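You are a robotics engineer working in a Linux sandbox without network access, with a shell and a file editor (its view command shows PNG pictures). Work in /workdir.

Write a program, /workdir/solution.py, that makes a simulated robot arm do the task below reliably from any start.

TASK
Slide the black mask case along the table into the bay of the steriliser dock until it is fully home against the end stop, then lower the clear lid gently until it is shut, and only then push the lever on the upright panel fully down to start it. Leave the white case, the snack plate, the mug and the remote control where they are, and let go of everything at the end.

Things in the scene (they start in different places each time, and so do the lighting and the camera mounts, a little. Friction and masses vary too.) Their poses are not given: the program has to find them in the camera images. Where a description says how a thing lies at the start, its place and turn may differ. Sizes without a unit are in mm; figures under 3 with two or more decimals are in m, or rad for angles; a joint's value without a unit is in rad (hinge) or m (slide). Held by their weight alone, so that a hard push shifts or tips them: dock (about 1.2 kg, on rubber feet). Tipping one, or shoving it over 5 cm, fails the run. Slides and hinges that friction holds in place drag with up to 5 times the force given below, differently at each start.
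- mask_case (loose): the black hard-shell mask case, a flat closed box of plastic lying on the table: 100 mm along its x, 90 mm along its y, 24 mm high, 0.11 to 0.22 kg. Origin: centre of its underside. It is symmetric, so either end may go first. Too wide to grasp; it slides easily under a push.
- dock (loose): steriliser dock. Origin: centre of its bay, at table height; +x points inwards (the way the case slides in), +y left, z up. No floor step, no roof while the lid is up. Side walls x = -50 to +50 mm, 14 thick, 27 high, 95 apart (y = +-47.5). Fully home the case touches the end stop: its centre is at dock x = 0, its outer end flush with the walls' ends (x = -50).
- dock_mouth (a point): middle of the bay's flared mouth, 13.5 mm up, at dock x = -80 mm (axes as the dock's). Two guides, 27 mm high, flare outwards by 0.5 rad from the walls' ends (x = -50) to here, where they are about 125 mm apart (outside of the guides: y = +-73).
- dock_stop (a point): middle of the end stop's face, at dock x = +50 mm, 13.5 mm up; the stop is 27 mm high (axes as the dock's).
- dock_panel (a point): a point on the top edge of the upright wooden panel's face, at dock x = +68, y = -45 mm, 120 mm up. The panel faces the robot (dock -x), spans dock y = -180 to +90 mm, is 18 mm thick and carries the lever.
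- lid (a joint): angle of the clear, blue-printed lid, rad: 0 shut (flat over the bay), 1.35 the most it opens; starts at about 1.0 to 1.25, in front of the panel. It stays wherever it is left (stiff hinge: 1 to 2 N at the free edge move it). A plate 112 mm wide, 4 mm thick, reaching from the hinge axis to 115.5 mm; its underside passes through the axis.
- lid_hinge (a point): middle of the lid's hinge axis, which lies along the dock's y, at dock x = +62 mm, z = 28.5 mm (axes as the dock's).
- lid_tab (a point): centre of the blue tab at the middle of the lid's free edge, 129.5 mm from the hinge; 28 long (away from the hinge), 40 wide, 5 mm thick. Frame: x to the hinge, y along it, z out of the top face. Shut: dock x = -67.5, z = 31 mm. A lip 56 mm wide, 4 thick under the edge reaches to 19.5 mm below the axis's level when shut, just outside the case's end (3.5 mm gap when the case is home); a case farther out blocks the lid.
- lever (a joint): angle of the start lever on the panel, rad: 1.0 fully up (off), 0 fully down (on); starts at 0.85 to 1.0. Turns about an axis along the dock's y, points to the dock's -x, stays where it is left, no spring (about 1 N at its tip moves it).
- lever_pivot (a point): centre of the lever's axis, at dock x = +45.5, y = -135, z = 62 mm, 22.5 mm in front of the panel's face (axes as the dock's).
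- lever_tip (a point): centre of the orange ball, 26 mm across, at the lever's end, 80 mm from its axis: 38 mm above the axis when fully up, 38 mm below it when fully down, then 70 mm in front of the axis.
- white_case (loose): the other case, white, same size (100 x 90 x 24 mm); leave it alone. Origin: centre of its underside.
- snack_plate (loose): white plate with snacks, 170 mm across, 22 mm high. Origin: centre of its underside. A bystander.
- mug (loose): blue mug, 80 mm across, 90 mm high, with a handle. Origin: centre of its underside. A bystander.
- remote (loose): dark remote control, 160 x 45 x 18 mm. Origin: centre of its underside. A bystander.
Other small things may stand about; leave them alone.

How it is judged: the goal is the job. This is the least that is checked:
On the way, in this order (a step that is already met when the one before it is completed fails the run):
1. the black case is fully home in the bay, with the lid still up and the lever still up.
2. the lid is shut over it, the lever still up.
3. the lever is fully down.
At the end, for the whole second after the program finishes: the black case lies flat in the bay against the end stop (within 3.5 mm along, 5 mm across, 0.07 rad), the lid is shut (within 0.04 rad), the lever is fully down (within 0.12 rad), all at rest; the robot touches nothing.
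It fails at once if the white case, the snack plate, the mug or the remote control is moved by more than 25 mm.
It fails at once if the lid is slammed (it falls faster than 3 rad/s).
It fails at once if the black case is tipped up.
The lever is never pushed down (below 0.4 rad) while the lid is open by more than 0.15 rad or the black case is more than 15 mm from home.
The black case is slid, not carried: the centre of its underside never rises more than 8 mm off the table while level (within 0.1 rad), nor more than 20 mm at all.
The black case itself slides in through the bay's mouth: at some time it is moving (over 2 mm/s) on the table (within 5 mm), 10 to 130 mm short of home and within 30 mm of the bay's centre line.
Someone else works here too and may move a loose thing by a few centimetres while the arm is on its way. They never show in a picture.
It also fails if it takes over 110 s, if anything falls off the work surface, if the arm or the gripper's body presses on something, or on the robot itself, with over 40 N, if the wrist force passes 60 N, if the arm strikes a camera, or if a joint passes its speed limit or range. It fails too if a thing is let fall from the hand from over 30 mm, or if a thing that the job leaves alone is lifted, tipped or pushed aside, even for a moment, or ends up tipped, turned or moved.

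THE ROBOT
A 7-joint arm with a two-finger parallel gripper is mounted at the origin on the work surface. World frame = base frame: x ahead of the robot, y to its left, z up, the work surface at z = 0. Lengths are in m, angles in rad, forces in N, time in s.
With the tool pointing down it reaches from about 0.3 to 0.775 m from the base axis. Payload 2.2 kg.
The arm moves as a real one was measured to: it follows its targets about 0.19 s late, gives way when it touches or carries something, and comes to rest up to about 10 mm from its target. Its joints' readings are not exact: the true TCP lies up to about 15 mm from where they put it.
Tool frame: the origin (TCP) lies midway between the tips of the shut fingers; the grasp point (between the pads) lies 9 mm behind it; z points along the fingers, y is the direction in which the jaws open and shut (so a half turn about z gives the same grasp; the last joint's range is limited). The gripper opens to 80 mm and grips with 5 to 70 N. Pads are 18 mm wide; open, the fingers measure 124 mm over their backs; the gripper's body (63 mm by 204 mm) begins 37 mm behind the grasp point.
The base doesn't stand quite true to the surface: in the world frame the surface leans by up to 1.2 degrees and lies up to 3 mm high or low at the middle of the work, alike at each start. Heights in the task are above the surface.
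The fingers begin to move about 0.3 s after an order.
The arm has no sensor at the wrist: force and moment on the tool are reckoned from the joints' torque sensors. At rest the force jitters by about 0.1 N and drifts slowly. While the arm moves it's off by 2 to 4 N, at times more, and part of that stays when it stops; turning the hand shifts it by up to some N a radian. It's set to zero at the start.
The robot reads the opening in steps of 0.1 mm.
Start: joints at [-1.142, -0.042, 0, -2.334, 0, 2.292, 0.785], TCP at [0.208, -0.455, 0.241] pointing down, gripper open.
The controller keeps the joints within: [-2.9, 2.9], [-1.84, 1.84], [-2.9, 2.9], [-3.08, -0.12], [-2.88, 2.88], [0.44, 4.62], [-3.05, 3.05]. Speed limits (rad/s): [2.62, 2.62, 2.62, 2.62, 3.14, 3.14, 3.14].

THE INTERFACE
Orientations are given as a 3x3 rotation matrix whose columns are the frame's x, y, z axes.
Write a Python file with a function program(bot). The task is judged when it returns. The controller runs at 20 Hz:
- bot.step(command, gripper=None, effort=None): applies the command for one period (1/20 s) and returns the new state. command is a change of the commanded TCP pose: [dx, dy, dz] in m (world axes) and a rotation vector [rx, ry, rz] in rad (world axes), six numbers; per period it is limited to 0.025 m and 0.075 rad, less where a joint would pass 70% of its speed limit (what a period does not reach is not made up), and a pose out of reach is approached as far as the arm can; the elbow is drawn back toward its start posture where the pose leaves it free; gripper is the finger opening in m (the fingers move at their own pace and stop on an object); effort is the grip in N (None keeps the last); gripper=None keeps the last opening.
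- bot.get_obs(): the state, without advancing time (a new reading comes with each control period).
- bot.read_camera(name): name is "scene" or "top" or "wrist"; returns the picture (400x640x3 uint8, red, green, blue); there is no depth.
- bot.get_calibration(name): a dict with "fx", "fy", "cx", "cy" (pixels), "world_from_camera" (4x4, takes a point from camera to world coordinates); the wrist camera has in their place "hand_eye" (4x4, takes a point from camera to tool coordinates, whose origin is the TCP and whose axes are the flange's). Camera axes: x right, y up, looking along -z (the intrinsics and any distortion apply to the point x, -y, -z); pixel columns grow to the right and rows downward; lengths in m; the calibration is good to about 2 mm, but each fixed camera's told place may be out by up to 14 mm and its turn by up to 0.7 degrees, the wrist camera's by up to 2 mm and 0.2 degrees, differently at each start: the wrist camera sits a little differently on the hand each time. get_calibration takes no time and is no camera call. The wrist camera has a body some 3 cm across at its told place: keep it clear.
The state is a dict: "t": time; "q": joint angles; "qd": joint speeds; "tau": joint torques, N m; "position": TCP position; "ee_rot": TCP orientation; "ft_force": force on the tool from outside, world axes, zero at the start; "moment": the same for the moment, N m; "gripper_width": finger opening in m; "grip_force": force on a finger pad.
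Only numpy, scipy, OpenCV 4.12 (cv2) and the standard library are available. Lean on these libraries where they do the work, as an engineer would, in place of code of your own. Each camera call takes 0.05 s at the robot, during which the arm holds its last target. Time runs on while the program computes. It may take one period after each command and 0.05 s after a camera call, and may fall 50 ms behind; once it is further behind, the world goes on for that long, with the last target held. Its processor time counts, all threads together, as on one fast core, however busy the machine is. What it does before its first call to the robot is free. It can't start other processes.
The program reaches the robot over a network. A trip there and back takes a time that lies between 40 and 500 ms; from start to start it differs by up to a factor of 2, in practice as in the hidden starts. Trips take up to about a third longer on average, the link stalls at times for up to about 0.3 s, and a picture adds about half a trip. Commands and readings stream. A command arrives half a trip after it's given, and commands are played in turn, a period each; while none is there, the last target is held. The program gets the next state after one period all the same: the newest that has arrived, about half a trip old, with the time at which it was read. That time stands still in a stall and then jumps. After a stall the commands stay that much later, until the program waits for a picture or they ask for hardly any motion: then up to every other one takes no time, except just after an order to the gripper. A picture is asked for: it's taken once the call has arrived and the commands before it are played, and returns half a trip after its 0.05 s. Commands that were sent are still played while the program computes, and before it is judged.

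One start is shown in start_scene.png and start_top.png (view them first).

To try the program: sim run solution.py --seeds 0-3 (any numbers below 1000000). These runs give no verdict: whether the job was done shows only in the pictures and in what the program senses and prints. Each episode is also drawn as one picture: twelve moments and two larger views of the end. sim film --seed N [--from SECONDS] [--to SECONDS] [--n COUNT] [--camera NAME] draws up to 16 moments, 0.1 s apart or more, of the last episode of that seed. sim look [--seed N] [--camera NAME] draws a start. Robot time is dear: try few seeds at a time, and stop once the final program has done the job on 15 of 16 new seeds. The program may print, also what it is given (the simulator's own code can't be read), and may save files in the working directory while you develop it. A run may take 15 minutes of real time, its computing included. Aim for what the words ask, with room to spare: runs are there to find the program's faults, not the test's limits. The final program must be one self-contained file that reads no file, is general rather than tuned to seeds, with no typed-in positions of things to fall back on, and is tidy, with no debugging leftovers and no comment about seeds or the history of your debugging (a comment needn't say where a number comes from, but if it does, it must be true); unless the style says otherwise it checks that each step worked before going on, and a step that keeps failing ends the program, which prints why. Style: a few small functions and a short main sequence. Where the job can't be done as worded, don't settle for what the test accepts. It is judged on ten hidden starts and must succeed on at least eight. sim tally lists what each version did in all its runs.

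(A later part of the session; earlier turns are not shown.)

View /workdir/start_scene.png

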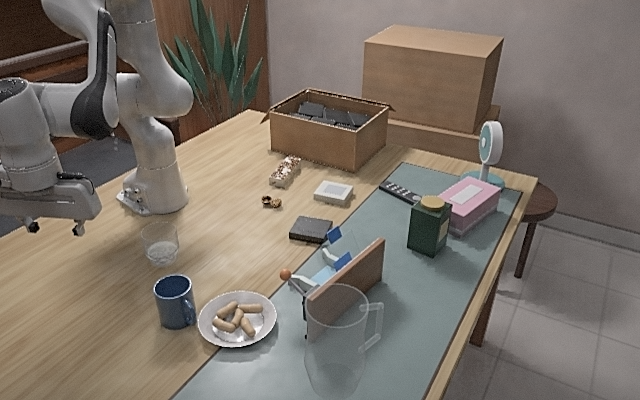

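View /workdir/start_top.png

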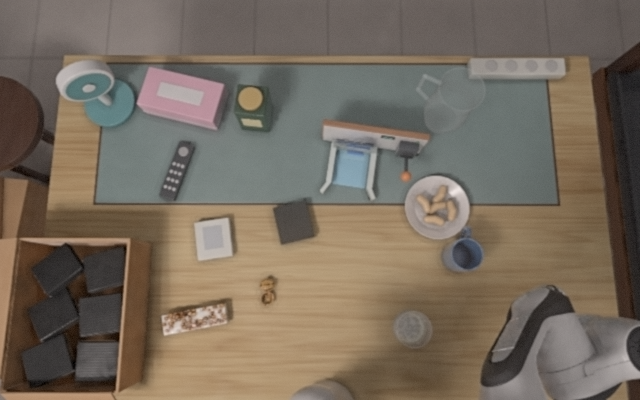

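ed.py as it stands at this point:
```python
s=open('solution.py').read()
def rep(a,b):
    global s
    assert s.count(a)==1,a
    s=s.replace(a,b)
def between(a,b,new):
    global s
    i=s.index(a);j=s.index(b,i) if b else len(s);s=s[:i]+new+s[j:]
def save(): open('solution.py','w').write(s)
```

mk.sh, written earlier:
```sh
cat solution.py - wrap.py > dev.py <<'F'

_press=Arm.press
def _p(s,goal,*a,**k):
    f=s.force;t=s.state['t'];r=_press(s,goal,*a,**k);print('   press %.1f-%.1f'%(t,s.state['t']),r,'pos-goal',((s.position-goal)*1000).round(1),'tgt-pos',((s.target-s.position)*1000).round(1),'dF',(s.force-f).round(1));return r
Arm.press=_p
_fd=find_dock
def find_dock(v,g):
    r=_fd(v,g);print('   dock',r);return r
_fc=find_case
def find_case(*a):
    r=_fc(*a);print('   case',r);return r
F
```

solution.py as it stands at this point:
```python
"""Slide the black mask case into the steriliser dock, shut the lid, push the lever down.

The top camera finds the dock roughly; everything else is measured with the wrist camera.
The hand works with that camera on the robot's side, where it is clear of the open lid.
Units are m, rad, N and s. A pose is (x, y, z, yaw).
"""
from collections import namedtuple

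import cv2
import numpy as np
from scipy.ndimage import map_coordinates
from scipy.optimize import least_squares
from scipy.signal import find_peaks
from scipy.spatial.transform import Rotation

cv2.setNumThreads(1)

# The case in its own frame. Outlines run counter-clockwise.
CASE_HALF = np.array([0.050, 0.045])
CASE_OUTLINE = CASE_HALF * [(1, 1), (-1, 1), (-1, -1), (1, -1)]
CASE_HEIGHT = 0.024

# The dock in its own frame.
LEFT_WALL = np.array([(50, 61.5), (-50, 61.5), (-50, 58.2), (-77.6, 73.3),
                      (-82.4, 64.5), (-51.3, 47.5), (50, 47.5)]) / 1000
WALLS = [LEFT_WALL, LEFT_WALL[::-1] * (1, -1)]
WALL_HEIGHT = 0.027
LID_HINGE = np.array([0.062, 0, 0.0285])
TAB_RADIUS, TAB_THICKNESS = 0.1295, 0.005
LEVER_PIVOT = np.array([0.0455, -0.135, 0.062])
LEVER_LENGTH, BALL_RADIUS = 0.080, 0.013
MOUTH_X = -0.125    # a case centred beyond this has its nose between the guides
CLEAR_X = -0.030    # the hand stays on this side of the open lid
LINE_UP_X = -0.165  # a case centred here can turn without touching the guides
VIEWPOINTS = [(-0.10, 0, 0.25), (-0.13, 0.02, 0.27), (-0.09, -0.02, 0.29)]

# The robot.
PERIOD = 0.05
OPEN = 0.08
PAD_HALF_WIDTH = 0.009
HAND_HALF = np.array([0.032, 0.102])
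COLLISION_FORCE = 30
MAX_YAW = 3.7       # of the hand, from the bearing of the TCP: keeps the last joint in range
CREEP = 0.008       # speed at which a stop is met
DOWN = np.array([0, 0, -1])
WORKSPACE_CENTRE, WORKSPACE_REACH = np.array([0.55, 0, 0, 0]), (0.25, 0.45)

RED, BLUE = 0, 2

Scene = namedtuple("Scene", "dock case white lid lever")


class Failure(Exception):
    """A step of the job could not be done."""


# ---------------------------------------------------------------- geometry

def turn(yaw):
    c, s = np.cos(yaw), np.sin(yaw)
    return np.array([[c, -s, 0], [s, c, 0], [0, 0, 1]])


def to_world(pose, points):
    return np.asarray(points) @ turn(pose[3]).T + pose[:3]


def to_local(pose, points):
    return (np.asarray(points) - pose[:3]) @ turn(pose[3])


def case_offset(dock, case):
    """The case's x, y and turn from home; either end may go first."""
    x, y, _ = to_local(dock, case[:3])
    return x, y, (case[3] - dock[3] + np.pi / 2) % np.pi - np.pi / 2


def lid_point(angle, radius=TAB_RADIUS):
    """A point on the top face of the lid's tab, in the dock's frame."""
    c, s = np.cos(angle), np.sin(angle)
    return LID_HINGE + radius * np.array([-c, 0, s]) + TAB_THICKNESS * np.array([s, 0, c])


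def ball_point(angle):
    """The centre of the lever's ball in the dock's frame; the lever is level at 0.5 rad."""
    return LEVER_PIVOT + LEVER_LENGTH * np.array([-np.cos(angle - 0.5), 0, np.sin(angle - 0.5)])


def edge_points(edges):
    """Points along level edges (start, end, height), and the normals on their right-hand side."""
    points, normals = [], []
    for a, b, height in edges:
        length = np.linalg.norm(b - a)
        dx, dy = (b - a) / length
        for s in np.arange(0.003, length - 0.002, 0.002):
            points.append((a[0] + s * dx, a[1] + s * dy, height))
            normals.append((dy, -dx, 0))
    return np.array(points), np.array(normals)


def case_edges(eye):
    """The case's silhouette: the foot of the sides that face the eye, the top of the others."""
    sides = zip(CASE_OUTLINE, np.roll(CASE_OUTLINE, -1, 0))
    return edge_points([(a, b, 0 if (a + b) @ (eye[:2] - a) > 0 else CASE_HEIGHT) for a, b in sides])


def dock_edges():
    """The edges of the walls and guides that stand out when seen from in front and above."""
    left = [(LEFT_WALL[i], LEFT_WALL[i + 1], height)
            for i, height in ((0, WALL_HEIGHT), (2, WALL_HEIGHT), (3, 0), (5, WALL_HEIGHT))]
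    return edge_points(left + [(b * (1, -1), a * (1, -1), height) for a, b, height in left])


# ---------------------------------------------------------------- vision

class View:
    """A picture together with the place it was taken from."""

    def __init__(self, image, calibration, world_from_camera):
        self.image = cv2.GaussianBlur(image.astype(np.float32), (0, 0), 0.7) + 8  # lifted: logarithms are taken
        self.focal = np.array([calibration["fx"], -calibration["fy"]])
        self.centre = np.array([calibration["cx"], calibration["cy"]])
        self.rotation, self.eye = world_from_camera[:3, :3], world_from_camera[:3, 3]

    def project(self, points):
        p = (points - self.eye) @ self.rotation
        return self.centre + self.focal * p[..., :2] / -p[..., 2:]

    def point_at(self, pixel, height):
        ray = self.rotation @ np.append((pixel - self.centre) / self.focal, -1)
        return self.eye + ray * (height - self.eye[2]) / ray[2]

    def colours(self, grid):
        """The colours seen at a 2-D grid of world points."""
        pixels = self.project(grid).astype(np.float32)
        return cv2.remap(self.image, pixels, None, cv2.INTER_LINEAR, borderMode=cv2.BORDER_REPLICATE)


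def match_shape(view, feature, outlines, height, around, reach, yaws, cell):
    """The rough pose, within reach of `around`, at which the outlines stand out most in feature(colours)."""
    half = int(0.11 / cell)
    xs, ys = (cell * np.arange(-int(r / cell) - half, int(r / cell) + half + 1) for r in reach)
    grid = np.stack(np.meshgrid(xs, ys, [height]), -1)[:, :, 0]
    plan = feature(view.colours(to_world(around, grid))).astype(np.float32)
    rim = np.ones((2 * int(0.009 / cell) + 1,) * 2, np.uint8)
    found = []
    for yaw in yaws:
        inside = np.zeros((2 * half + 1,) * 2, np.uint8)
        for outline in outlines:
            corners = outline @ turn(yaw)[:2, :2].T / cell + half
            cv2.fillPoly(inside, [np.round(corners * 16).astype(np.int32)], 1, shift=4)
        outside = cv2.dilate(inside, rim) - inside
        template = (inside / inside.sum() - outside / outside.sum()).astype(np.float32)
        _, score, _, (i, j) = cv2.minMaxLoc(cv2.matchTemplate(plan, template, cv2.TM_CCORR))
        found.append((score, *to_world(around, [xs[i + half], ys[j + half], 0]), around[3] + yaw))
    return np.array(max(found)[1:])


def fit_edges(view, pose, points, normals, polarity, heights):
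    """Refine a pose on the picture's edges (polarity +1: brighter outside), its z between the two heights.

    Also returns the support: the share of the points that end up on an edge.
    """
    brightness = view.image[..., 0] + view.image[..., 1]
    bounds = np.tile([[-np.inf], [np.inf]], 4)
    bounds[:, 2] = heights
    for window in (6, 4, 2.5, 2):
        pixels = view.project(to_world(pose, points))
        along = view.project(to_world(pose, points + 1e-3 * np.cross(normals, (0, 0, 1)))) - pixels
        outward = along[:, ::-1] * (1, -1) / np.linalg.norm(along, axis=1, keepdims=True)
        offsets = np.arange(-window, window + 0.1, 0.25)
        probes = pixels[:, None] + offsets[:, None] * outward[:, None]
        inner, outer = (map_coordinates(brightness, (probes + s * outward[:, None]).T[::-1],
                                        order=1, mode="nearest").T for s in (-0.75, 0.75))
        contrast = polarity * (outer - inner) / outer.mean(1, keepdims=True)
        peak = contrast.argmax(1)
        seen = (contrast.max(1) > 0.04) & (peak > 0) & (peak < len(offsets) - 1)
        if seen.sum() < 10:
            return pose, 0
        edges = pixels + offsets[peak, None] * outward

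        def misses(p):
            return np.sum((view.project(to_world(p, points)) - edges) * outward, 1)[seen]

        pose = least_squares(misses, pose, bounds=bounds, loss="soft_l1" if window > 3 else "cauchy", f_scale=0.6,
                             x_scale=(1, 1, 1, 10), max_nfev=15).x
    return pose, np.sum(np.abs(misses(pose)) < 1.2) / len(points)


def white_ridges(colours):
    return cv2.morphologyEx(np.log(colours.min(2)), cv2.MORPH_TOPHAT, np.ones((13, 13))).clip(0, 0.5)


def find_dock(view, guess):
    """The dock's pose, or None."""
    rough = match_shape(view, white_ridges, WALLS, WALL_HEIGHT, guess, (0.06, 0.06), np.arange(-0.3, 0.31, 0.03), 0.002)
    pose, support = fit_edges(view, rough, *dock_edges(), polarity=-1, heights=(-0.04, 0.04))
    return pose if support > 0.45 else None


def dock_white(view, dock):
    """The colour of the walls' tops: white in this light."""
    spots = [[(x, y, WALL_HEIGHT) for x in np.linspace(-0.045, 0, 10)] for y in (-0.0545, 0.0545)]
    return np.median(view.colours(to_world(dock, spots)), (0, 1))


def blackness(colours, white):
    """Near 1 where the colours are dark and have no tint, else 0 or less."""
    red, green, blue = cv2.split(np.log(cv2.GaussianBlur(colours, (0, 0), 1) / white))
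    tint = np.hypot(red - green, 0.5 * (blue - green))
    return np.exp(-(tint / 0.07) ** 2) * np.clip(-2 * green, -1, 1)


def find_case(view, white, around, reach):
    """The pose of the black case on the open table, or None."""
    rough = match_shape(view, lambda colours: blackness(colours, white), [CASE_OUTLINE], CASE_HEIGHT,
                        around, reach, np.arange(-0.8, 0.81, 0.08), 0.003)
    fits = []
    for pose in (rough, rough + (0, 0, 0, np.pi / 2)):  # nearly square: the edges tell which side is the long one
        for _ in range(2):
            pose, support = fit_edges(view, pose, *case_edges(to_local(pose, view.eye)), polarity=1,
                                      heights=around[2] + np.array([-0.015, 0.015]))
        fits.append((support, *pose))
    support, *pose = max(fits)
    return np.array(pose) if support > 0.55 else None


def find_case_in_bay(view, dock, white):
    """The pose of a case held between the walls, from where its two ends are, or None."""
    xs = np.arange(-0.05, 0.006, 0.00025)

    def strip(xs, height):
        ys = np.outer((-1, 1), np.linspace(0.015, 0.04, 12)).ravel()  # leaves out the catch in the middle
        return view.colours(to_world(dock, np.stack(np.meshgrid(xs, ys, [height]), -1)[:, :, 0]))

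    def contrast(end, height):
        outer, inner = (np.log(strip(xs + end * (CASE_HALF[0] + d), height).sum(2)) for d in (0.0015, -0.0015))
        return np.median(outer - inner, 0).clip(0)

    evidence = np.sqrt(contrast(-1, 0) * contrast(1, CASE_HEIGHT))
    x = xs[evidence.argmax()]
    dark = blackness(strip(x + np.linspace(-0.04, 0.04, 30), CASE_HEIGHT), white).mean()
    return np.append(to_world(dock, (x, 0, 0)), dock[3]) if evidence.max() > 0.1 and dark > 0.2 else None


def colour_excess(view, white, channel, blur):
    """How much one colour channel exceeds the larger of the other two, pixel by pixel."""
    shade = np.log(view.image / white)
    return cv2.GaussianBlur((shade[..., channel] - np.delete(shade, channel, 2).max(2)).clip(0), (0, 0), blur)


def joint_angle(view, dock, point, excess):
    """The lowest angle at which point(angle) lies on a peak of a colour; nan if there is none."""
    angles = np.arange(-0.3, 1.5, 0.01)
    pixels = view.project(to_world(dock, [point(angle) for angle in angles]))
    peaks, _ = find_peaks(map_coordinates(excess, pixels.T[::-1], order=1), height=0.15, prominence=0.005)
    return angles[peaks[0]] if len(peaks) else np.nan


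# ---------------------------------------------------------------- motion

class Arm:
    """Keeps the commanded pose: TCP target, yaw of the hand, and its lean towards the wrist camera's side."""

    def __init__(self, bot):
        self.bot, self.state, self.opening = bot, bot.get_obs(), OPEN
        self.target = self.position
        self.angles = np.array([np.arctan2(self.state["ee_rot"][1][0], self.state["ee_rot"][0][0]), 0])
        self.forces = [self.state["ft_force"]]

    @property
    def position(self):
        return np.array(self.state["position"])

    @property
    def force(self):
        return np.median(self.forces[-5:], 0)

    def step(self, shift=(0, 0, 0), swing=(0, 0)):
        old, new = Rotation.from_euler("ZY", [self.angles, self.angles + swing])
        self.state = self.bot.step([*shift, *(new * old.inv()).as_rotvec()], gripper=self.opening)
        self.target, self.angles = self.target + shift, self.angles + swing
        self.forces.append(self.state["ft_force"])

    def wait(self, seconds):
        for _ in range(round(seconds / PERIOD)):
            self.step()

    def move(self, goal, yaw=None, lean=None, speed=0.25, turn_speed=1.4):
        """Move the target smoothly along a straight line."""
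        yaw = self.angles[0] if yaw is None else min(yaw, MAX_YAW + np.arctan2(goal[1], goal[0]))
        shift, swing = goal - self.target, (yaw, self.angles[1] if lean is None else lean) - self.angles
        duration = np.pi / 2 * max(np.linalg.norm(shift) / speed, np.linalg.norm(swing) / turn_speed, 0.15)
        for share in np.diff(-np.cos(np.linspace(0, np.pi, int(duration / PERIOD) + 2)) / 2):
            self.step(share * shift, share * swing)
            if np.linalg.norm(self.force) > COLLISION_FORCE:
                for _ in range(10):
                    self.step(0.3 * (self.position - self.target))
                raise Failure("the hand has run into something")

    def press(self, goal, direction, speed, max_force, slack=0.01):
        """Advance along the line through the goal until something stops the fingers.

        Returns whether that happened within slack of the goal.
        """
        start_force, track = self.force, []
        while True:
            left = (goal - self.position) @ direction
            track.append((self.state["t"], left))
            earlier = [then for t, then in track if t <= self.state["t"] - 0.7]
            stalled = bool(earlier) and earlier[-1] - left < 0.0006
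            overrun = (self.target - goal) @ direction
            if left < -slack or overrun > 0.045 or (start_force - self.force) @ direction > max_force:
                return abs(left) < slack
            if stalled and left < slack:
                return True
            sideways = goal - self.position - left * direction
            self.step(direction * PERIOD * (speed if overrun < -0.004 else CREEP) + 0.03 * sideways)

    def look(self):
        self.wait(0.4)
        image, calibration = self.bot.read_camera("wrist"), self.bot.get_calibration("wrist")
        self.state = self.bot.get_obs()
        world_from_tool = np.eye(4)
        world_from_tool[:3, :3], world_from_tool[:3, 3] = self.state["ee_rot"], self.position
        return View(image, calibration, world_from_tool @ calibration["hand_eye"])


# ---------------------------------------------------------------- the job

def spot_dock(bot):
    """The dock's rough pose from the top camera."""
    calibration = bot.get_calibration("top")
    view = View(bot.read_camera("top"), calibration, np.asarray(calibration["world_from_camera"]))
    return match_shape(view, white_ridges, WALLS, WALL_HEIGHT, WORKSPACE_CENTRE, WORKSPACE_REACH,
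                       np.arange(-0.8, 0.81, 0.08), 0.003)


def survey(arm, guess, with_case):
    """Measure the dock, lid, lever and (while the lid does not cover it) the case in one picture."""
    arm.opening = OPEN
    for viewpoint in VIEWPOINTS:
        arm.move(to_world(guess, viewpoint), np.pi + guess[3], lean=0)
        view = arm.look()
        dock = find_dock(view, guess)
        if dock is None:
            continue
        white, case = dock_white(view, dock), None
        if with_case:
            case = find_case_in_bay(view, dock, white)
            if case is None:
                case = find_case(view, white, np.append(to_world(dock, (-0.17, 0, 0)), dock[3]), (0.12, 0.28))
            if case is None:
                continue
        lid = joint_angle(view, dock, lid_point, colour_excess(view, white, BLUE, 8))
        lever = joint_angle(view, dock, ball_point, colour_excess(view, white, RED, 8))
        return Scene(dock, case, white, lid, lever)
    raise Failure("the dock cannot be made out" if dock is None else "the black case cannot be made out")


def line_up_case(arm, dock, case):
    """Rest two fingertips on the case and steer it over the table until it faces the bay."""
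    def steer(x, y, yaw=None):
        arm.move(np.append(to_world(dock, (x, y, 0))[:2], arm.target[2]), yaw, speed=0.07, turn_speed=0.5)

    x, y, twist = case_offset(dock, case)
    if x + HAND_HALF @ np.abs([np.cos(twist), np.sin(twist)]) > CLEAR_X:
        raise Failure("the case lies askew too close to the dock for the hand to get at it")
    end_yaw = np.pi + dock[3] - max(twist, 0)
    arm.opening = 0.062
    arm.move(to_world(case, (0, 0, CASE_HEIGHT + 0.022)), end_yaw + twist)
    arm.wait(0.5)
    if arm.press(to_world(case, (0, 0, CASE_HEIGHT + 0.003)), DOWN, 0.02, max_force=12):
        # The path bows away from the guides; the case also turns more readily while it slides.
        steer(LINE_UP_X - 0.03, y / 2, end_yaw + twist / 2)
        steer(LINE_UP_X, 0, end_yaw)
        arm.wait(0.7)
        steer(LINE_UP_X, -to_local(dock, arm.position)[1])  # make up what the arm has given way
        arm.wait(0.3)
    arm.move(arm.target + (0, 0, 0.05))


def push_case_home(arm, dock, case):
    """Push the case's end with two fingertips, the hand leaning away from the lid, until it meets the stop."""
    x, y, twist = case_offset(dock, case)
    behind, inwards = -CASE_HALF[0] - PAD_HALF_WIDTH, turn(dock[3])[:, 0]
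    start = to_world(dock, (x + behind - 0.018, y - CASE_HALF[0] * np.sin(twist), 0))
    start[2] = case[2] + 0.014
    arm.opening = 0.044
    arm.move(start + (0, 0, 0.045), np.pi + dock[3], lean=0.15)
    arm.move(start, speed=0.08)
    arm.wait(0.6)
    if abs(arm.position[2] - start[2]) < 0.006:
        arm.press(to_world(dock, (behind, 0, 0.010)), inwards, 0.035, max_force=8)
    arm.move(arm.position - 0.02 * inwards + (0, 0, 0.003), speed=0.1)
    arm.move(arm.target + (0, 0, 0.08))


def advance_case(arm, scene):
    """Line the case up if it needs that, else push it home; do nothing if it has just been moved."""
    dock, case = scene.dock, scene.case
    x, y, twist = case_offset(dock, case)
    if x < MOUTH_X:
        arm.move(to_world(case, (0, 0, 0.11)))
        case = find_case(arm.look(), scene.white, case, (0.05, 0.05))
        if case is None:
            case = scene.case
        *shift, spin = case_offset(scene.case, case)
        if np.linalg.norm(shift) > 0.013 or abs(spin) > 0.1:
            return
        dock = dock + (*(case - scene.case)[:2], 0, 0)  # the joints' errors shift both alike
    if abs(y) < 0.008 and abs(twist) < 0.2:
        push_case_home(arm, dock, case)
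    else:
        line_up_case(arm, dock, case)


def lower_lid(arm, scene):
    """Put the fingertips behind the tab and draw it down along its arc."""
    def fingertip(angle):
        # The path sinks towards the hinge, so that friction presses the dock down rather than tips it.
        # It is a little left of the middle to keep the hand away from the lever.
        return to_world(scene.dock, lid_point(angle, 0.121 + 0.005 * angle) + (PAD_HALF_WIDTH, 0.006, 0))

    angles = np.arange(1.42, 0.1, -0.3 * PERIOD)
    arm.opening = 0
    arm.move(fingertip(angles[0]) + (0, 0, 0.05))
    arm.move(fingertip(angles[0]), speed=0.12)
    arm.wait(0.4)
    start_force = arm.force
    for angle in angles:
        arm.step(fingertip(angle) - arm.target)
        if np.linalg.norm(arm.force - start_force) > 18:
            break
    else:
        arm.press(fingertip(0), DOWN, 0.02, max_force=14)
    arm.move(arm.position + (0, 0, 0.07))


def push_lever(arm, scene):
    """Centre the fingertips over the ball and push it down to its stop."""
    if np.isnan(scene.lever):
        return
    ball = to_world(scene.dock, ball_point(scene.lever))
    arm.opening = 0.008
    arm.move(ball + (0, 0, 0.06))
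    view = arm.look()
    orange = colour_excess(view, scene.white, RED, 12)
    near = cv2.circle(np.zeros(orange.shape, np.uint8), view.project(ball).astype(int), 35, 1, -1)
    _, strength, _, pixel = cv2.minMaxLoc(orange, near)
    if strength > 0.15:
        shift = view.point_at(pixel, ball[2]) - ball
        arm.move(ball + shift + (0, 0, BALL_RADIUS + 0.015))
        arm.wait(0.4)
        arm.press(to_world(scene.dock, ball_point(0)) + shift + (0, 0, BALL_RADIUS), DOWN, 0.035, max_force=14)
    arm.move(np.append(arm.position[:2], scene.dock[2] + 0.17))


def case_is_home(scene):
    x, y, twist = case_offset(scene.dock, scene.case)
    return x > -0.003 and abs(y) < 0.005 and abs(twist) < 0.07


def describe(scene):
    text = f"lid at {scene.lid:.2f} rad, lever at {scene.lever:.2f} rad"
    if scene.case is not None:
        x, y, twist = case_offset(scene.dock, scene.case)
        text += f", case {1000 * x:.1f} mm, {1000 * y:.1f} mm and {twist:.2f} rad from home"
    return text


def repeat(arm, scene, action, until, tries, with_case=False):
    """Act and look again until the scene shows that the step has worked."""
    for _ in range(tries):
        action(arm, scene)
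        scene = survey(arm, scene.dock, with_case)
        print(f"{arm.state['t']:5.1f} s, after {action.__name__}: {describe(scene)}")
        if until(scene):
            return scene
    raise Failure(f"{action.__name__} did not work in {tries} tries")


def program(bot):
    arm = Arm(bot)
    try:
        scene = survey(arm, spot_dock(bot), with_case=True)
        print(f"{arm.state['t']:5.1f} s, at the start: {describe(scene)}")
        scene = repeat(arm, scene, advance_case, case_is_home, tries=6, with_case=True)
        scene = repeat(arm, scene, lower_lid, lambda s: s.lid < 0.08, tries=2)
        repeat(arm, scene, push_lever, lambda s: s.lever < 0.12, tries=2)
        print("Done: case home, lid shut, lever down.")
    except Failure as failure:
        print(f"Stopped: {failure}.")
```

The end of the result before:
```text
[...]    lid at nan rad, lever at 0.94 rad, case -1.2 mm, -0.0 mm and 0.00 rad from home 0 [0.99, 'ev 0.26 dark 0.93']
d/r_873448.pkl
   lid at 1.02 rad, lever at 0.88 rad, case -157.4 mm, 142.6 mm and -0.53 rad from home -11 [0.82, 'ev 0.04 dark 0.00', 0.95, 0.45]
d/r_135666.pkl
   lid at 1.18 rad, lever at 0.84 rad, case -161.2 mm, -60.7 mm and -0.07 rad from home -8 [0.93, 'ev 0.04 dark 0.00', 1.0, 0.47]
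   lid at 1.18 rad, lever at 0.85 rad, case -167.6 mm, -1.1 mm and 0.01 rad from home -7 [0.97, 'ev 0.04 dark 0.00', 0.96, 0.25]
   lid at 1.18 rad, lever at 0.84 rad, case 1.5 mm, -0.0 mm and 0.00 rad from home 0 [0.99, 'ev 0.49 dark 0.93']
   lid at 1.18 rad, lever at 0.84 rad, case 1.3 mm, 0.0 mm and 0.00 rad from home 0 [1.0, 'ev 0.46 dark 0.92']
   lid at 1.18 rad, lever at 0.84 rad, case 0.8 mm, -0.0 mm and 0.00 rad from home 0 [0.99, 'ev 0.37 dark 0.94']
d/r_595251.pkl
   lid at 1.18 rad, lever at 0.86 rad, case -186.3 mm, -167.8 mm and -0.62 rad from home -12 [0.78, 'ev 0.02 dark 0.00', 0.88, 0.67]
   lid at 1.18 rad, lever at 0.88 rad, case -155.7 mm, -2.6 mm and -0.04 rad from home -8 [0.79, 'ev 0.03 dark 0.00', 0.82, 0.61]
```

```bash
cd /workdir; sed -i 's/s.lid < 0.08/s.lid < 0.04/' solution.py && sh mk.sh && sim run dev.py --seeds 3,4,7
```

```text
seed 3: ran (57.47 s, 1.42 s of it while the program computed)
  peaks (forces smoothed over 0.04 s; joint_speed as a share of its limit): {'wrist_N': 11.51, 'joint_speed': 0.38}; upsets: ['mask_case was moved 25 mm at 4.2 s']
  printed:
    id 873448
       dock [ 0.652  -0.0227  0.0116  0.106 ]
       case [ 0.4803  0.1025  0.0002 -0.4271]
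      5.8 s, at the start: lid at 1.02 rad, lever at 0.88 rad, case -157.4 mm, 142.6 mm and -0.53 rad from home
       case [ 0.483   0.1064  0.0017 -0.4279]
       press 9.5-12.2 True pos-goal [-0.2 -0.4  0.9] tgt-pos [  3.9   2.8 -12.5] dF [-1.4 -0.6  3.8]
       dock [ 0.6524 -0.0221  0.0117  0.1061]
       case [ 0.4899 -0.0365  0.0048  0.039 ]
     19.5 s, after advance_case: lid at 1.01 rad, lever at 0.87 rad, case -163.1 mm, 2.9 mm and -0.07 rad from home
       case [ 0.4929 -0.0343  0.0005  0.0434]
       press 23.8-30.2 True pos-goal [-3.  -0.1 -0.4] tgt-pos [11.3 -0.  -4. ] dF [-4.8 -0.3  2.1]
       dock [ 0.6524 -0.0225  0.0114  0.1053]
     33.0 s, after advance_case: lid at 1.01 rad, lever at 0.87 rad, case -1.0 mm, 0.0 mm and 0.00 rad from home
       press 39.7-43.4 True pos-goal [-1.   1.3 -3.3] tgt-pos [  1.2  -4.8 -18.4] dF [-3.4  0.2  2.5]
       dock [ 0.6513 -0.0222  0.0112  0.1056]
     45.7 s, after lower_lid: lid at -0.02 rad, lever at 0.87 rad
       press 48.3-53.2 True pos-goal [ 0.8  0.1 -1.9] tgt-pos [  7.9  -1.  -15.4] dF [-2.9  0.7  5.3]
       dock [ 0.6519 -0.0224  0.0113  0.1052]
     55.9 s, after push_lever: lid at -0.03 rad, lever at 0.01 rad
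    Done: case home, lid shut, lever down.
seed 4: ran (55.33 s, 1.31 s of it while the program computed)
  peaks (forces smoothed over 0.04 s; joint_speed as a share of its limit): {'wrist_N': 11.85, 'joint_speed': 0.38}
  printed:
    id 347554
       dock [ 0.6302  0.0274  0.0076 -0.0011]
       case [ 0.4551 -0.0761  0.0024  0.4929]
      6.0 s, at the start: lid at 1.00 rad, lever at 0.88 rad, case -175.0 mm, -103.6 mm and 0.49 rad from home
       case [ 0.4526 -0.0744  0.0017  0.5014]
       press 9.3-11.9 True pos-goal [-0.3  0.7  1.7] tgt-pos [  4.4  -2.2 -12.9] dF [-2.8  0.7  6.1]
       dock [ 0.6302  0.0272  0.0072 -0.0002]
       case [0.465  0.0233 0.0008 0.0454]
     18.3 s, after advance_case: lid at 1.00 rad, lever at 0.95 rad, case -165.2 mm, -4.0 mm and 0.05 rad from home
       case [0.4668 0.0264 0.0006 0.0446]
       press 22.6-29.2 True pos-goal [-2.7  0.5 -0.7] tgt-pos [11.3  0.9 -3.7] dF [-5.1 -2.3  0.5]
       dock [ 0.6302  0.027   0.0073 -0.0026]
     32.1 s, after advance_case: lid at nan rad, lever at 0.95 rad, case -1.2 mm, -0.0 mm and 0.00 rad from home
       press 38.7-41.6 True pos-goal [-1.2 -1.1  0. ] tgt-pos [  1.9   3.  -15.3] dF [-2.5  0.5  4.3]
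       dock [ 0.627   0.0266  0.0054 -0.0027]
     44.0 s, after lower_lid: lid at -0.04 rad, lever at 0.95 rad
       press 46.6-51.0 True pos-goal [ 0.8 -0.2  2.6] tgt-pos [  7.5  -0.2 -15.4] dF [-1.2 -0.1  5.8]
       dock [ 0.6293  0.0262  0.0078 -0.0027]
     53.8 s, after push_lever: lid at -0.03 rad, lever at 0.02 rad
    Done: case home, lid shut, lever down.
seed 7: ran (55.13 s, 1.33 s of it while the program computed)
  peaks (forces smoothed over 0.04 s; joint_speed as a share of its limit): {'wrist_N': 11.97, 'joint_speed': 0.37}
  printed:
    id 135666
       dock [ 0.6165  0.1034  0.0094 -0.086 ]
       case [ 0.4507  0.0568  0.0017 -0.1526]
      5.7 s, at the start: lid at 1.18 rad, lever at 0.84 rad, case -161.2 mm, -60.7 mm and -0.07 rad from home
       case [ 0.4513  0.0589  0.0032 -0.1447]
       press 8.8-11.8 True pos-goal [-0.4 -0.2 -1. ] tgt-pos [  4.5   1.1 -12.2] dF [-0.9  1.   5. ]
       dock [ 0.6169  0.1032  0.0089 -0.0864]
       case [0.4494 0.1164 0.0016 0.0148]
     17.5 s, after advance_case: lid at 1.18 rad, lever at 0.84 rad, case -168.1 mm, -1.3 mm and 0.10 rad from home
       case [0.4507 0.1195 0.0016 0.0207]
       press 21.7-28.2 True pos-goal [-3.5 -0.4 -0.4] tgt-pos [11.2  0.7 -4.5] dF [-3.6 -0.9  0.4]
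       dock [ 0.6163  0.1034  0.0095 -0.0863]
     31.1 s, after advance_case: lid at 1.18 rad, lever at 0.84 rad, case 1.7 mm, 0.0 mm and 0.00 rad from home
       press 37.8-40.9 True pos-goal [-1.7 -1.4 -2.9] tgt-pos [  3.7   4.2 -14. ] dF [-1.9 -0.4  4.7]
       dock [ 0.6154  0.1029  0.0091 -0.087 ]
     43.2 s, after lower_lid: lid at -0.04 rad, lever at 0.84 rad
       press 46.1-50.8 True pos-goal [ 0.6 -0.  -2.2] tgt-pos [  6.9  -0.7 -14.3] dF [-1.6  0.8  5.8]
       dock [ 0.616   0.1022  0.0097 -0.0881]
     53.5 s, after push_lever: lid at -0.04 rad, lever at -0.01 rad
    Done: case home, lid shut, lever down.
seed 3 drawn, picture: /workdir/pics/film_18_3.png
seed 4 drawn, picture: /workdir/pics/film_18_4.png
seed 7 drawn, picture: /workdir/pics/film_18_7.png
3 run
```

```bash
cd /workdir; sim film --seed 4 --from 26 --to 52 --n 16
```

View /workdir/pics/film_18_4.png

```text
picture: /workdir/pics/part_0_4.png
```

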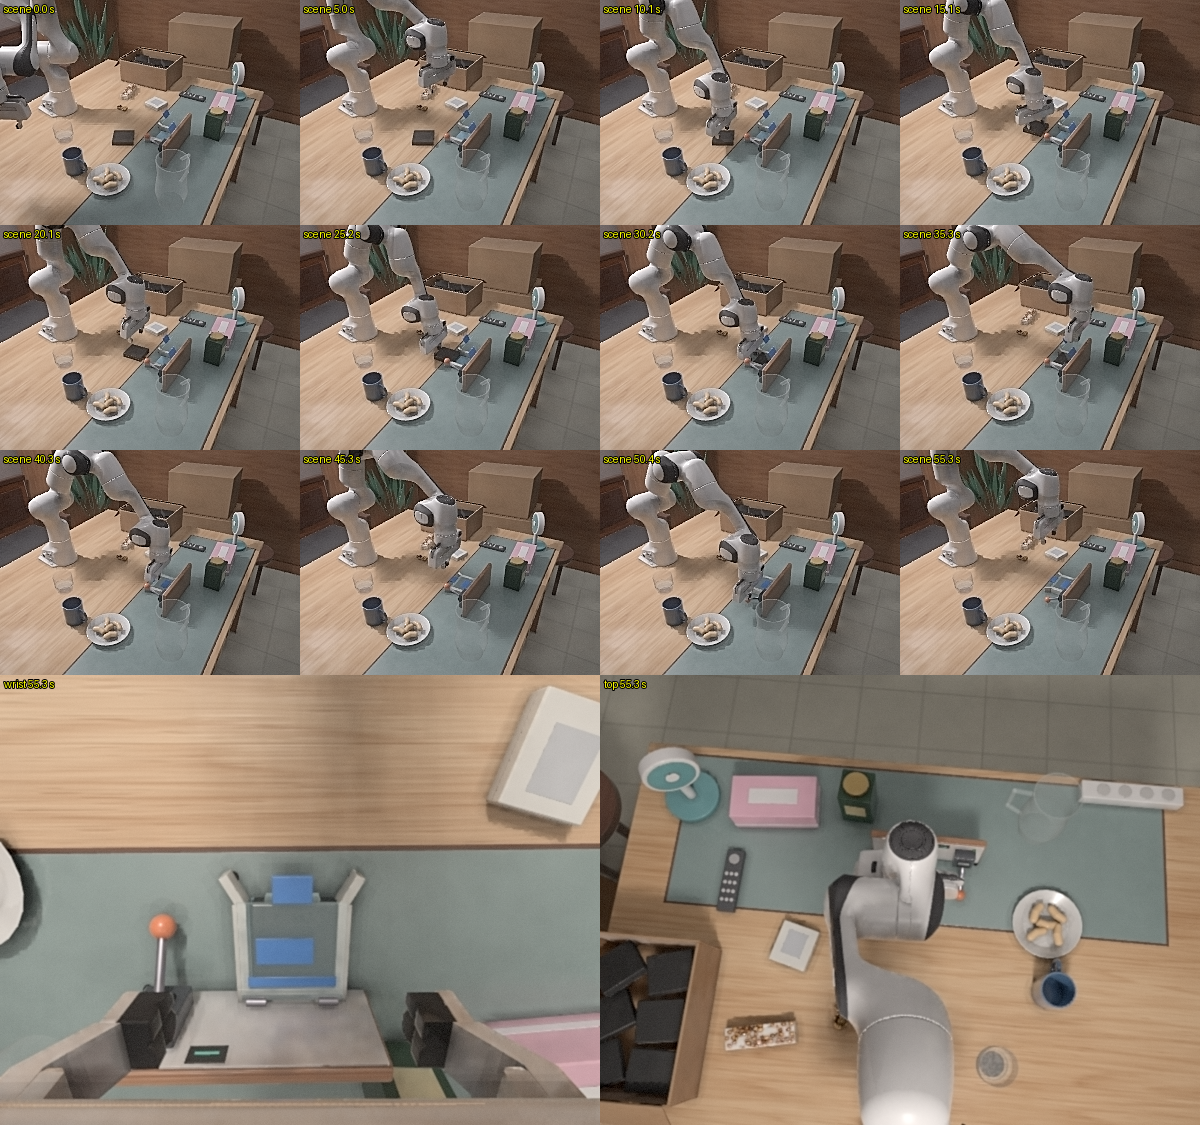

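```bash
cd /workdir; python3 - <<'E' &&
import ed,re
from ed import *
between('    def wait','    def move','''    def settle(self):
        """Hold the target until the readings show the arm at rest."""
        for count in range(40):
            if count >= 8 and np.abs(self.state["qd"]).max() < 0.02:
                return
            self.step()

''')
ed.s=re.sub(r'(arm|self)\.wait\([0-9.]+\)',r'\1.settle()',ed.s)
rep('''    if abs(arm.position[2] - start[2]) < 0.006:
''','''    if arm.position[2] - start[2] < 0.007:  # else the fingers have come down on top of something
''')
rep('''    def look(self):
        self.settle()
''','''    def look(self):
        """A wrist picture, taken at rest."""
        self.settle()
''')
rep('def case_offset(dock, case):\n    """The case\'s x, y and turn from home; either end may go first."""\n    x, y, _ = to_local(dock, case[:3])\n    return x, y, (case[3] - dock[3]','def case_offset(frame, case):\n    """The case\'s x, y and turn in a frame; a half turn makes no difference to it."""\n    x, y, _ = to_local(frame, case[:3])\n    return x, y, (case[3] - frame[3]')
save()
E
sed -n '255,$p' solution.py; wc -l solution.py; sim run solution.py --seeds 100-103
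```

```text
    pixels = view.project(to_world(dock, [point(angle) for angle in angles]))
    peaks, _ = find_peaks(map_coordinates(excess, pixels.T[::-1], order=1), height=0.15, prominence=0.005)
    return angles[peaks[0]] if len(peaks) else np.nan


# ---------------------------------------------------------------- motion

class Arm:
    """Keeps the commanded pose: TCP target, yaw of the hand, and its lean towards the wrist camera's side."""

    def __init__(self, bot):
        self.bot, self.state, self.opening = bot, bot.get_obs(), OPEN
        self.target = self.position
        self.angles = np.array([np.arctan2(self.state["ee_rot"][1][0], self.state["ee_rot"][0][0]), 0])
        self.forces = [self.state["ft_force"]]

    @property
    def position(self):
        return np.array(self.state["position"])

    @property
    def force(self):
        return np.median(self.forces[-5:], 0)

    def step(self, shift=(0, 0, 0), swing=(0, 0)):
        old, new = Rotation.from_euler("ZY", [self.angles, self.angles + swing])
        self.state = self.bot.step([*shift, *(new * old.inv()).as_rotvec()], gripper=self.opening)
        self.target, self.angles = self.target + shift, self.angles + swing
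        self.forces.append(self.state["ft_force"])

    def settle(self):
        """Hold the target until the readings show the arm at rest."""
        for count in range(40):
            if count >= 8 and np.abs(self.state["qd"]).max() < 0.02:
                return
            self.step()

    def move(self, goal, yaw=None, lean=None, speed=0.25, turn_speed=1.4):
        """Move the target smoothly along a straight line."""
        yaw = self.angles[0] if yaw is None else min(yaw, MAX_YAW + np.arctan2(goal[1], goal[0]))
        shift, swing = goal - self.target, (yaw, self.angles[1] if lean is None else lean) - self.angles
        duration = np.pi / 2 * max(np.linalg.norm(shift) / speed, np.linalg.norm(swing) / turn_speed, 0.15)
        for share in np.diff(-np.cos(np.linspace(0, np.pi, int(duration / PERIOD) + 2)) / 2):
            self.step(share * shift, share * swing)
            if np.linalg.norm(self.force) > COLLISION_FORCE:
                for _ in range(10):
                    self.step(0.3 * (self.position - self.target))
                raise Failure("the hand has run into something")

    def press(self, goal, direction, speed, max_force, slack=0.01):
        """Advance along the line through the goal until something stops the fingers.

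        Returns whether that happened within slack of the goal.
        """
        start_force, track = self.force, []
        while True:
            left = (goal - self.position) @ direction
            track.append((self.state["t"], left))
            earlier = [then for t, then in track if t <= self.state["t"] - 0.7]
            stalled = bool(earlier) and earlier[-1] - left < 0.0006
            overrun = (self.target - goal) @ direction
            if left < -slack or overrun > 0.045 or (start_force - self.force) @ direction > max_force:
                return abs(left) < slack
            if stalled and left < slack:
                return True
            sideways = goal - self.position - left * direction
            self.step(direction * PERIOD * (speed if overrun < -0.004 else CREEP) + 0.03 * sideways)

    def look(self):
        """A wrist picture, taken at rest."""
        self.settle()
        image, calibration = self.bot.read_camera("wrist"), self.bot.get_calibration("wrist")
        self.state = self.bot.get_obs()
        world_from_tool = np.eye(4)
        world_from_tool[:3, :3], world_from_tool[:3, 3] = self.state["ee_rot"], self.position
        return View(image, calibration, world_from_tool @ calibration["hand_eye"])


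# ---------------------------------------------------------------- the job

def spot_dock(bot):
    """The dock's rough pose from the top camera."""
    calibration = bot.get_calibration("top")
    view = View(bot.read_camera("top"), calibration, np.asarray(calibration["world_from_camera"]))
    return match_shape(view, white_ridges, WALLS, WALL_HEIGHT, WORKSPACE_CENTRE, WORKSPACE_REACH,
                       np.arange(-0.8, 0.81, 0.08), 0.003)


def survey(arm, guess, with_case):
    """Measure the dock, lid, lever and (while the lid does not cover it) the case in one picture."""
    arm.opening = OPEN
    for viewpoint in VIEWPOINTS:
        arm.move(to_world(guess, viewpoint), np.pi + guess[3], lean=0)
        view = arm.look()
        dock = find_dock(view, guess)
        if dock is None:
            continue
        white, case = dock_white(view, dock), None
        if with_case:
            case = find_case_in_bay(view, dock, white)
            if case is None:
                case = find_case(view, white, np.append(to_world(dock, (-0.17, 0, 0)), dock[3]), (0.12, 0.28))
            if case is None:
                continue
        lid = joint_angle(view, dock, lid_point, colour_excess(view, white, BLUE, 8))
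        lever = joint_angle(view, dock, ball_point, colour_excess(view, white, RED, 8))
        return Scene(dock, case, white, lid, lever)
    raise Failure("the dock cannot be made out" if dock is None else "the black case cannot be made out")


def line_up_case(arm, dock, case):
    """Rest two fingertips on the case and steer it over the table until it faces the bay."""
    def steer(x, y, yaw=None):
        arm.move(np.append(to_world(dock, (x, y, 0))[:2], arm.target[2]), yaw, speed=0.07, turn_speed=0.5)

    x, y, twist = case_offset(dock, case)
    if x + HAND_HALF @ np.abs([np.cos(twist), np.sin(twist)]) > CLEAR_X:
        raise Failure("the case lies askew too close to the dock for the hand to get at it")
    end_yaw = np.pi + dock[3] - max(twist, 0)
    arm.opening = 0.062
    arm.move(to_world(case, (0, 0, CASE_HEIGHT + 0.022)), end_yaw + twist)
    arm.settle()
    if arm.press(to_world(case, (0, 0, CASE_HEIGHT + 0.003)), DOWN, 0.02, max_force=12):
        # The path bows away from the guides; the case also turns more readily while it slides.
        steer(LINE_UP_X - 0.03, y / 2, end_yaw + twist / 2)
        steer(LINE_UP_X, 0, end_yaw)
        arm.settle()
        steer(LINE_UP_X, -to_local(dock, arm.position)[1])  # make up what the arm has given way
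        arm.settle()
    arm.move(arm.target + (0, 0, 0.05))


def push_case_home(arm, dock, case):
    """Push the case's end with two fingertips, the hand leaning away from the lid, until it meets the stop."""
    x, y, twist = case_offset(dock, case)
    behind, inwards = -CASE_HALF[0] - PAD_HALF_WIDTH, turn(dock[3])[:, 0]
    start = to_world(dock, (x + behind - 0.018, y - CASE_HALF[0] * np.sin(twist), 0))
    start[2] = case[2] + 0.014
    arm.opening = 0.044
    arm.move(start + (0, 0, 0.045), np.pi + dock[3], lean=0.15)
    arm.move(start, speed=0.08)
    arm.settle()
    if arm.position[2] - start[2] < 0.007:  # else the fingers have come down on top of something
        arm.press(to_world(dock, (behind, 0, 0.010)), inwards, 0.035, max_force=8)
    arm.move(arm.position - 0.02 * inwards + (0, 0, 0.003), speed=0.1)
    arm.move(arm.target + (0, 0, 0.08))


def advance_case(arm, scene):
    """Line the case up if it needs that, else push it home; do nothing if it has just been moved."""
    dock, case = scene.dock, scene.case
    x, y, twist = case_offset(dock, case)
    if x < MOUTH_X:
        arm.move(to_world(case, (0, 0, 0.11)))
        case = find_case(arm.look(), scene.white, case, (0.05, 0.05))
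        if case is None:
            case = scene.case
        *shift, spin = case_offset(scene.case, case)
        if np.linalg.norm(shift) > 0.013 or abs(spin) > 0.1:
            return
        dock = dock + (*(case - scene.case)[:2], 0, 0)  # the joints' errors shift both alike
    if abs(y) < 0.008 and abs(twist) < 0.2:
        push_case_home(arm, dock, case)
    else:
        line_up_case(arm, dock, case)


def lower_lid(arm, scene):
    """Put the fingertips behind the tab and draw it down along its arc."""
    def fingertip(angle):
        # The path sinks towards the hinge, so that friction presses the dock down rather than tips it.
        # It is a little left of the middle to keep the hand away from the lever.
        return to_world(scene.dock, lid_point(angle, 0.121 + 0.005 * angle) + (PAD_HALF_WIDTH, 0.006, 0))

    angles = np.arange(1.42, 0.1, -0.3 * PERIOD)
    arm.opening = 0
    arm.move(fingertip(angles[0]) + (0, 0, 0.05))
    arm.move(fingertip(angles[0]), speed=0.12)
    arm.settle()
    start_force = arm.force
    for angle in angles:
        arm.step(fingertip(angle) - arm.target)
        if np.linalg.norm(arm.force - start_force) > 18:
            break
    else:
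        arm.press(fingertip(0), DOWN, 0.02, max_force=14)
    arm.move(arm.position + (0, 0, 0.07))


def push_lever(arm, scene):
    """Centre the fingertips over the ball and push it down to its stop."""
    if np.isnan(scene.lever):
        return
    ball = to_world(scene.dock, ball_point(scene.lever))
    arm.opening = 0.008
    arm.move(ball + (0, 0, 0.06))
    view = arm.look()
    orange = colour_excess(view, scene.white, RED, 12)
    near = cv2.circle(np.zeros(orange.shape, np.uint8), view.project(ball).astype(int), 35, 1, -1)
    _, strength, _, pixel = cv2.minMaxLoc(orange, near)
    if strength > 0.15:
        shift = view.point_at(pixel, ball[2]) - ball
        arm.move(ball + shift + (0, 0, BALL_RADIUS + 0.015))
        arm.settle()
        arm.press(to_world(scene.dock, ball_point(0)) + shift + (0, 0, BALL_RADIUS), DOWN, 0.035, max_force=14)
    arm.move(np.append(arm.position[:2], scene.dock[2] + 0.17))


def case_is_home(scene):
    x, y, twist = case_offset(scene.dock, scene.case)
    return x > -0.003 and abs(y) < 0.005 and abs(twist) < 0.07


def describe(scene):
    text = f"lid at {scene.lid:.2f} rad, lever at {scene.lever:.2f} rad"
    if scene.case is not None:
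        x, y, twist = case_offset(scene.dock, scene.case)
        text += f", case {1000 * x:.1f} mm, {1000 * y:.1f} mm and {twist:.2f} rad from home"
    return text


def repeat(arm, scene, action, until, tries, with_case=False):
    """Act and look again until the scene shows that the step has worked."""
    for _ in range(tries):
        action(arm, scene)
        scene = survey(arm, scene.dock, with_case)
        print(f"{arm.state['t']:5.1f} s, after {action.__name__}: {describe(scene)}")
        if until(scene):
            return scene
    raise Failure(f"{action.__name__} did not work in {tries} tries")


def program(bot):
    arm = Arm(bot)
    try:
        scene = survey(arm, spot_dock(bot), with_case=True)
        print(f"{arm.state['t']:5.1f} s, at the start: {describe(scene)}")
        scene = repeat(arm, scene, advance_case, case_is_home, tries=6, with_case=True)
        scene = repeat(arm, scene, lower_lid, lambda s: s.lid < 0.04, tries=2)
        repeat(arm, scene, push_lever, lambda s: s.lever < 0.12, tries=2)
        print("Done: case home, lid shut, lever down.")
    except Failure as failure:
        print(f"Stopped: {failure}.")
497 solution.py
seed 100: ran (38.39 s, 2.37 s of it while the program computed)
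  peaks (forces smoothed over 0.04 s; joint_speed as a share of its limit): {'wrist_N': 1.29, 'joint_speed': 0.32}
  printed:
      7.4 s, at the start: lid at 1.15 rad, lever at 0.88 rad, case -193.8 mm, -60.1 mm and 0.25 rad from home
     16.4 s, after advance_case: lid at 1.14 rad, lever at 0.87 rad, case -200.9 mm, -67.9 mm and -1.32 rad from home
     20.7 s, after advance_case: lid at 1.14 rad, lever at 0.88 rad, case -200.9 mm, -68.1 mm and -1.32 rad from home
     25.0 s, after advance_case: lid at 1.14 rad, lever at 0.87 rad, case -191.9 mm, -59.8 mm and 0.25 rad from home
     28.9 s, after advance_case: lid at 1.14 rad, lever at 0.87 rad, case -191.7 mm, -59.8 mm and 0.25 rad from home
     32.9 s, after advance_case: lid at 1.14 rad, lever at 0.87 rad, case -192.0 mm, -59.8 mm and 0.26 rad from home
     36.8 s, after advance_case: lid at 1.14 rad, lever at 0.88 rad, case -201.0 mm, -68.0 mm and -1.32 rad from home
    Stopped: advance_case did not work in 6 tries.
seed 101: ran (67.07 s, 1.41 s of it while the program computed)
  peaks (forces smoothed over 0.04 s; joint_speed as a share of its limit): {'wrist_N': 11.97, 'joint_speed': 0.36}
  printed:
      7.5 s, at the start: lid at 1.12 rad, lever at 1.00 rad, case -145.0 mm, 171.9 mm and -0.10 rad from home
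     23.6 s, after advance_case: lid at 1.11 rad, lever at 0.99 rad, case -146.9 mm, 5.6 mm and 1.56 rad from home
     27.3 s, after advance_case: lid at 1.11 rad, lever at 0.99 rad, case -159.1 mm, 1.5 mm and -0.03 rad from home
     42.1 s, after advance_case: lid at 1.11 rad, lever at 0.98 rad, case 0.5 mm, -0.0 mm and 0.00 rad from home
     54.5 s, after lower_lid: lid at -0.02 rad, lever at 0.98 rad
     65.5 s, after push_lever: lid at -0.03 rad, lever at 0.02 rad
    Done: case home, lid shut, lever down.
seed 102: ran (61.38 s, 1.43 s of it while the program computed)
  peaks (forces smoothed over 0.04 s; joint_speed as a share of its limit): {'wrist_N': 9.86, 'joint_speed': 0.39}; upsets: ['mask_case was moved 26 mm at 3.3 s']
  printed:
      7.4 s, at the start: lid at 1.19 rad, lever at 0.96 rad, case -194.6 mm, -93.3 mm and -1.49 rad from home
     11.4 s, after advance_case: lid at 1.19 rad, lever at 0.96 rad, case -198.6 mm, -102.6 mm and 0.07 rad from home
     23.6 s, after advance_case: lid at 1.19 rad, lever at 0.96 rad, case -169.1 mm, -3.3 mm and 0.18 rad from home
     37.0 s, after advance_case: lid at 1.19 rad, lever at 0.96 rad, case 0.3 mm, -0.0 mm and 0.00 rad from home
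     49.8 s, after lower_lid: lid at -0.02 rad, lever at 0.96 rad
     59.9 s, after push_lever: lid at -0.03 rad, lever at 0.01 rad
    Done: case home, lid shut, lever down.
seed 103: ran (19.42 s, 0.76 s of it while the program computed)
  peaks (forces smoothed over 0.04 s; joint_speed as a share of its limit): {'wrist_N': 2.36, 'joint_speed': 0.3}; upsets: ['mask_case was moved 18 mm at 3.8 s']
  printed:
      7.4 s, at the start: lid at 1.04 rad, lever at 0.90 rad, case -135.7 mm, -17.5 mm and 0.33 rad from home
     17.8 s, after advance_case: lid at 1.04 rad, lever at 0.89 rad, case -122.2 mm, -18.9 mm and -1.24 rad from home
    Stopped: the case lies askew too close to the dock for the hand to get at it.
seed 100 drawn, picture: /workdir/pics/film_22_100.png
seed 101 drawn, picture: /workdir/pics/film_22_101.png
seed 102 drawn, picture: /workdir/pics/film_22_102.png
seed 103 drawn, picture: /workdir/pics/film_22_103.png
4 run
```

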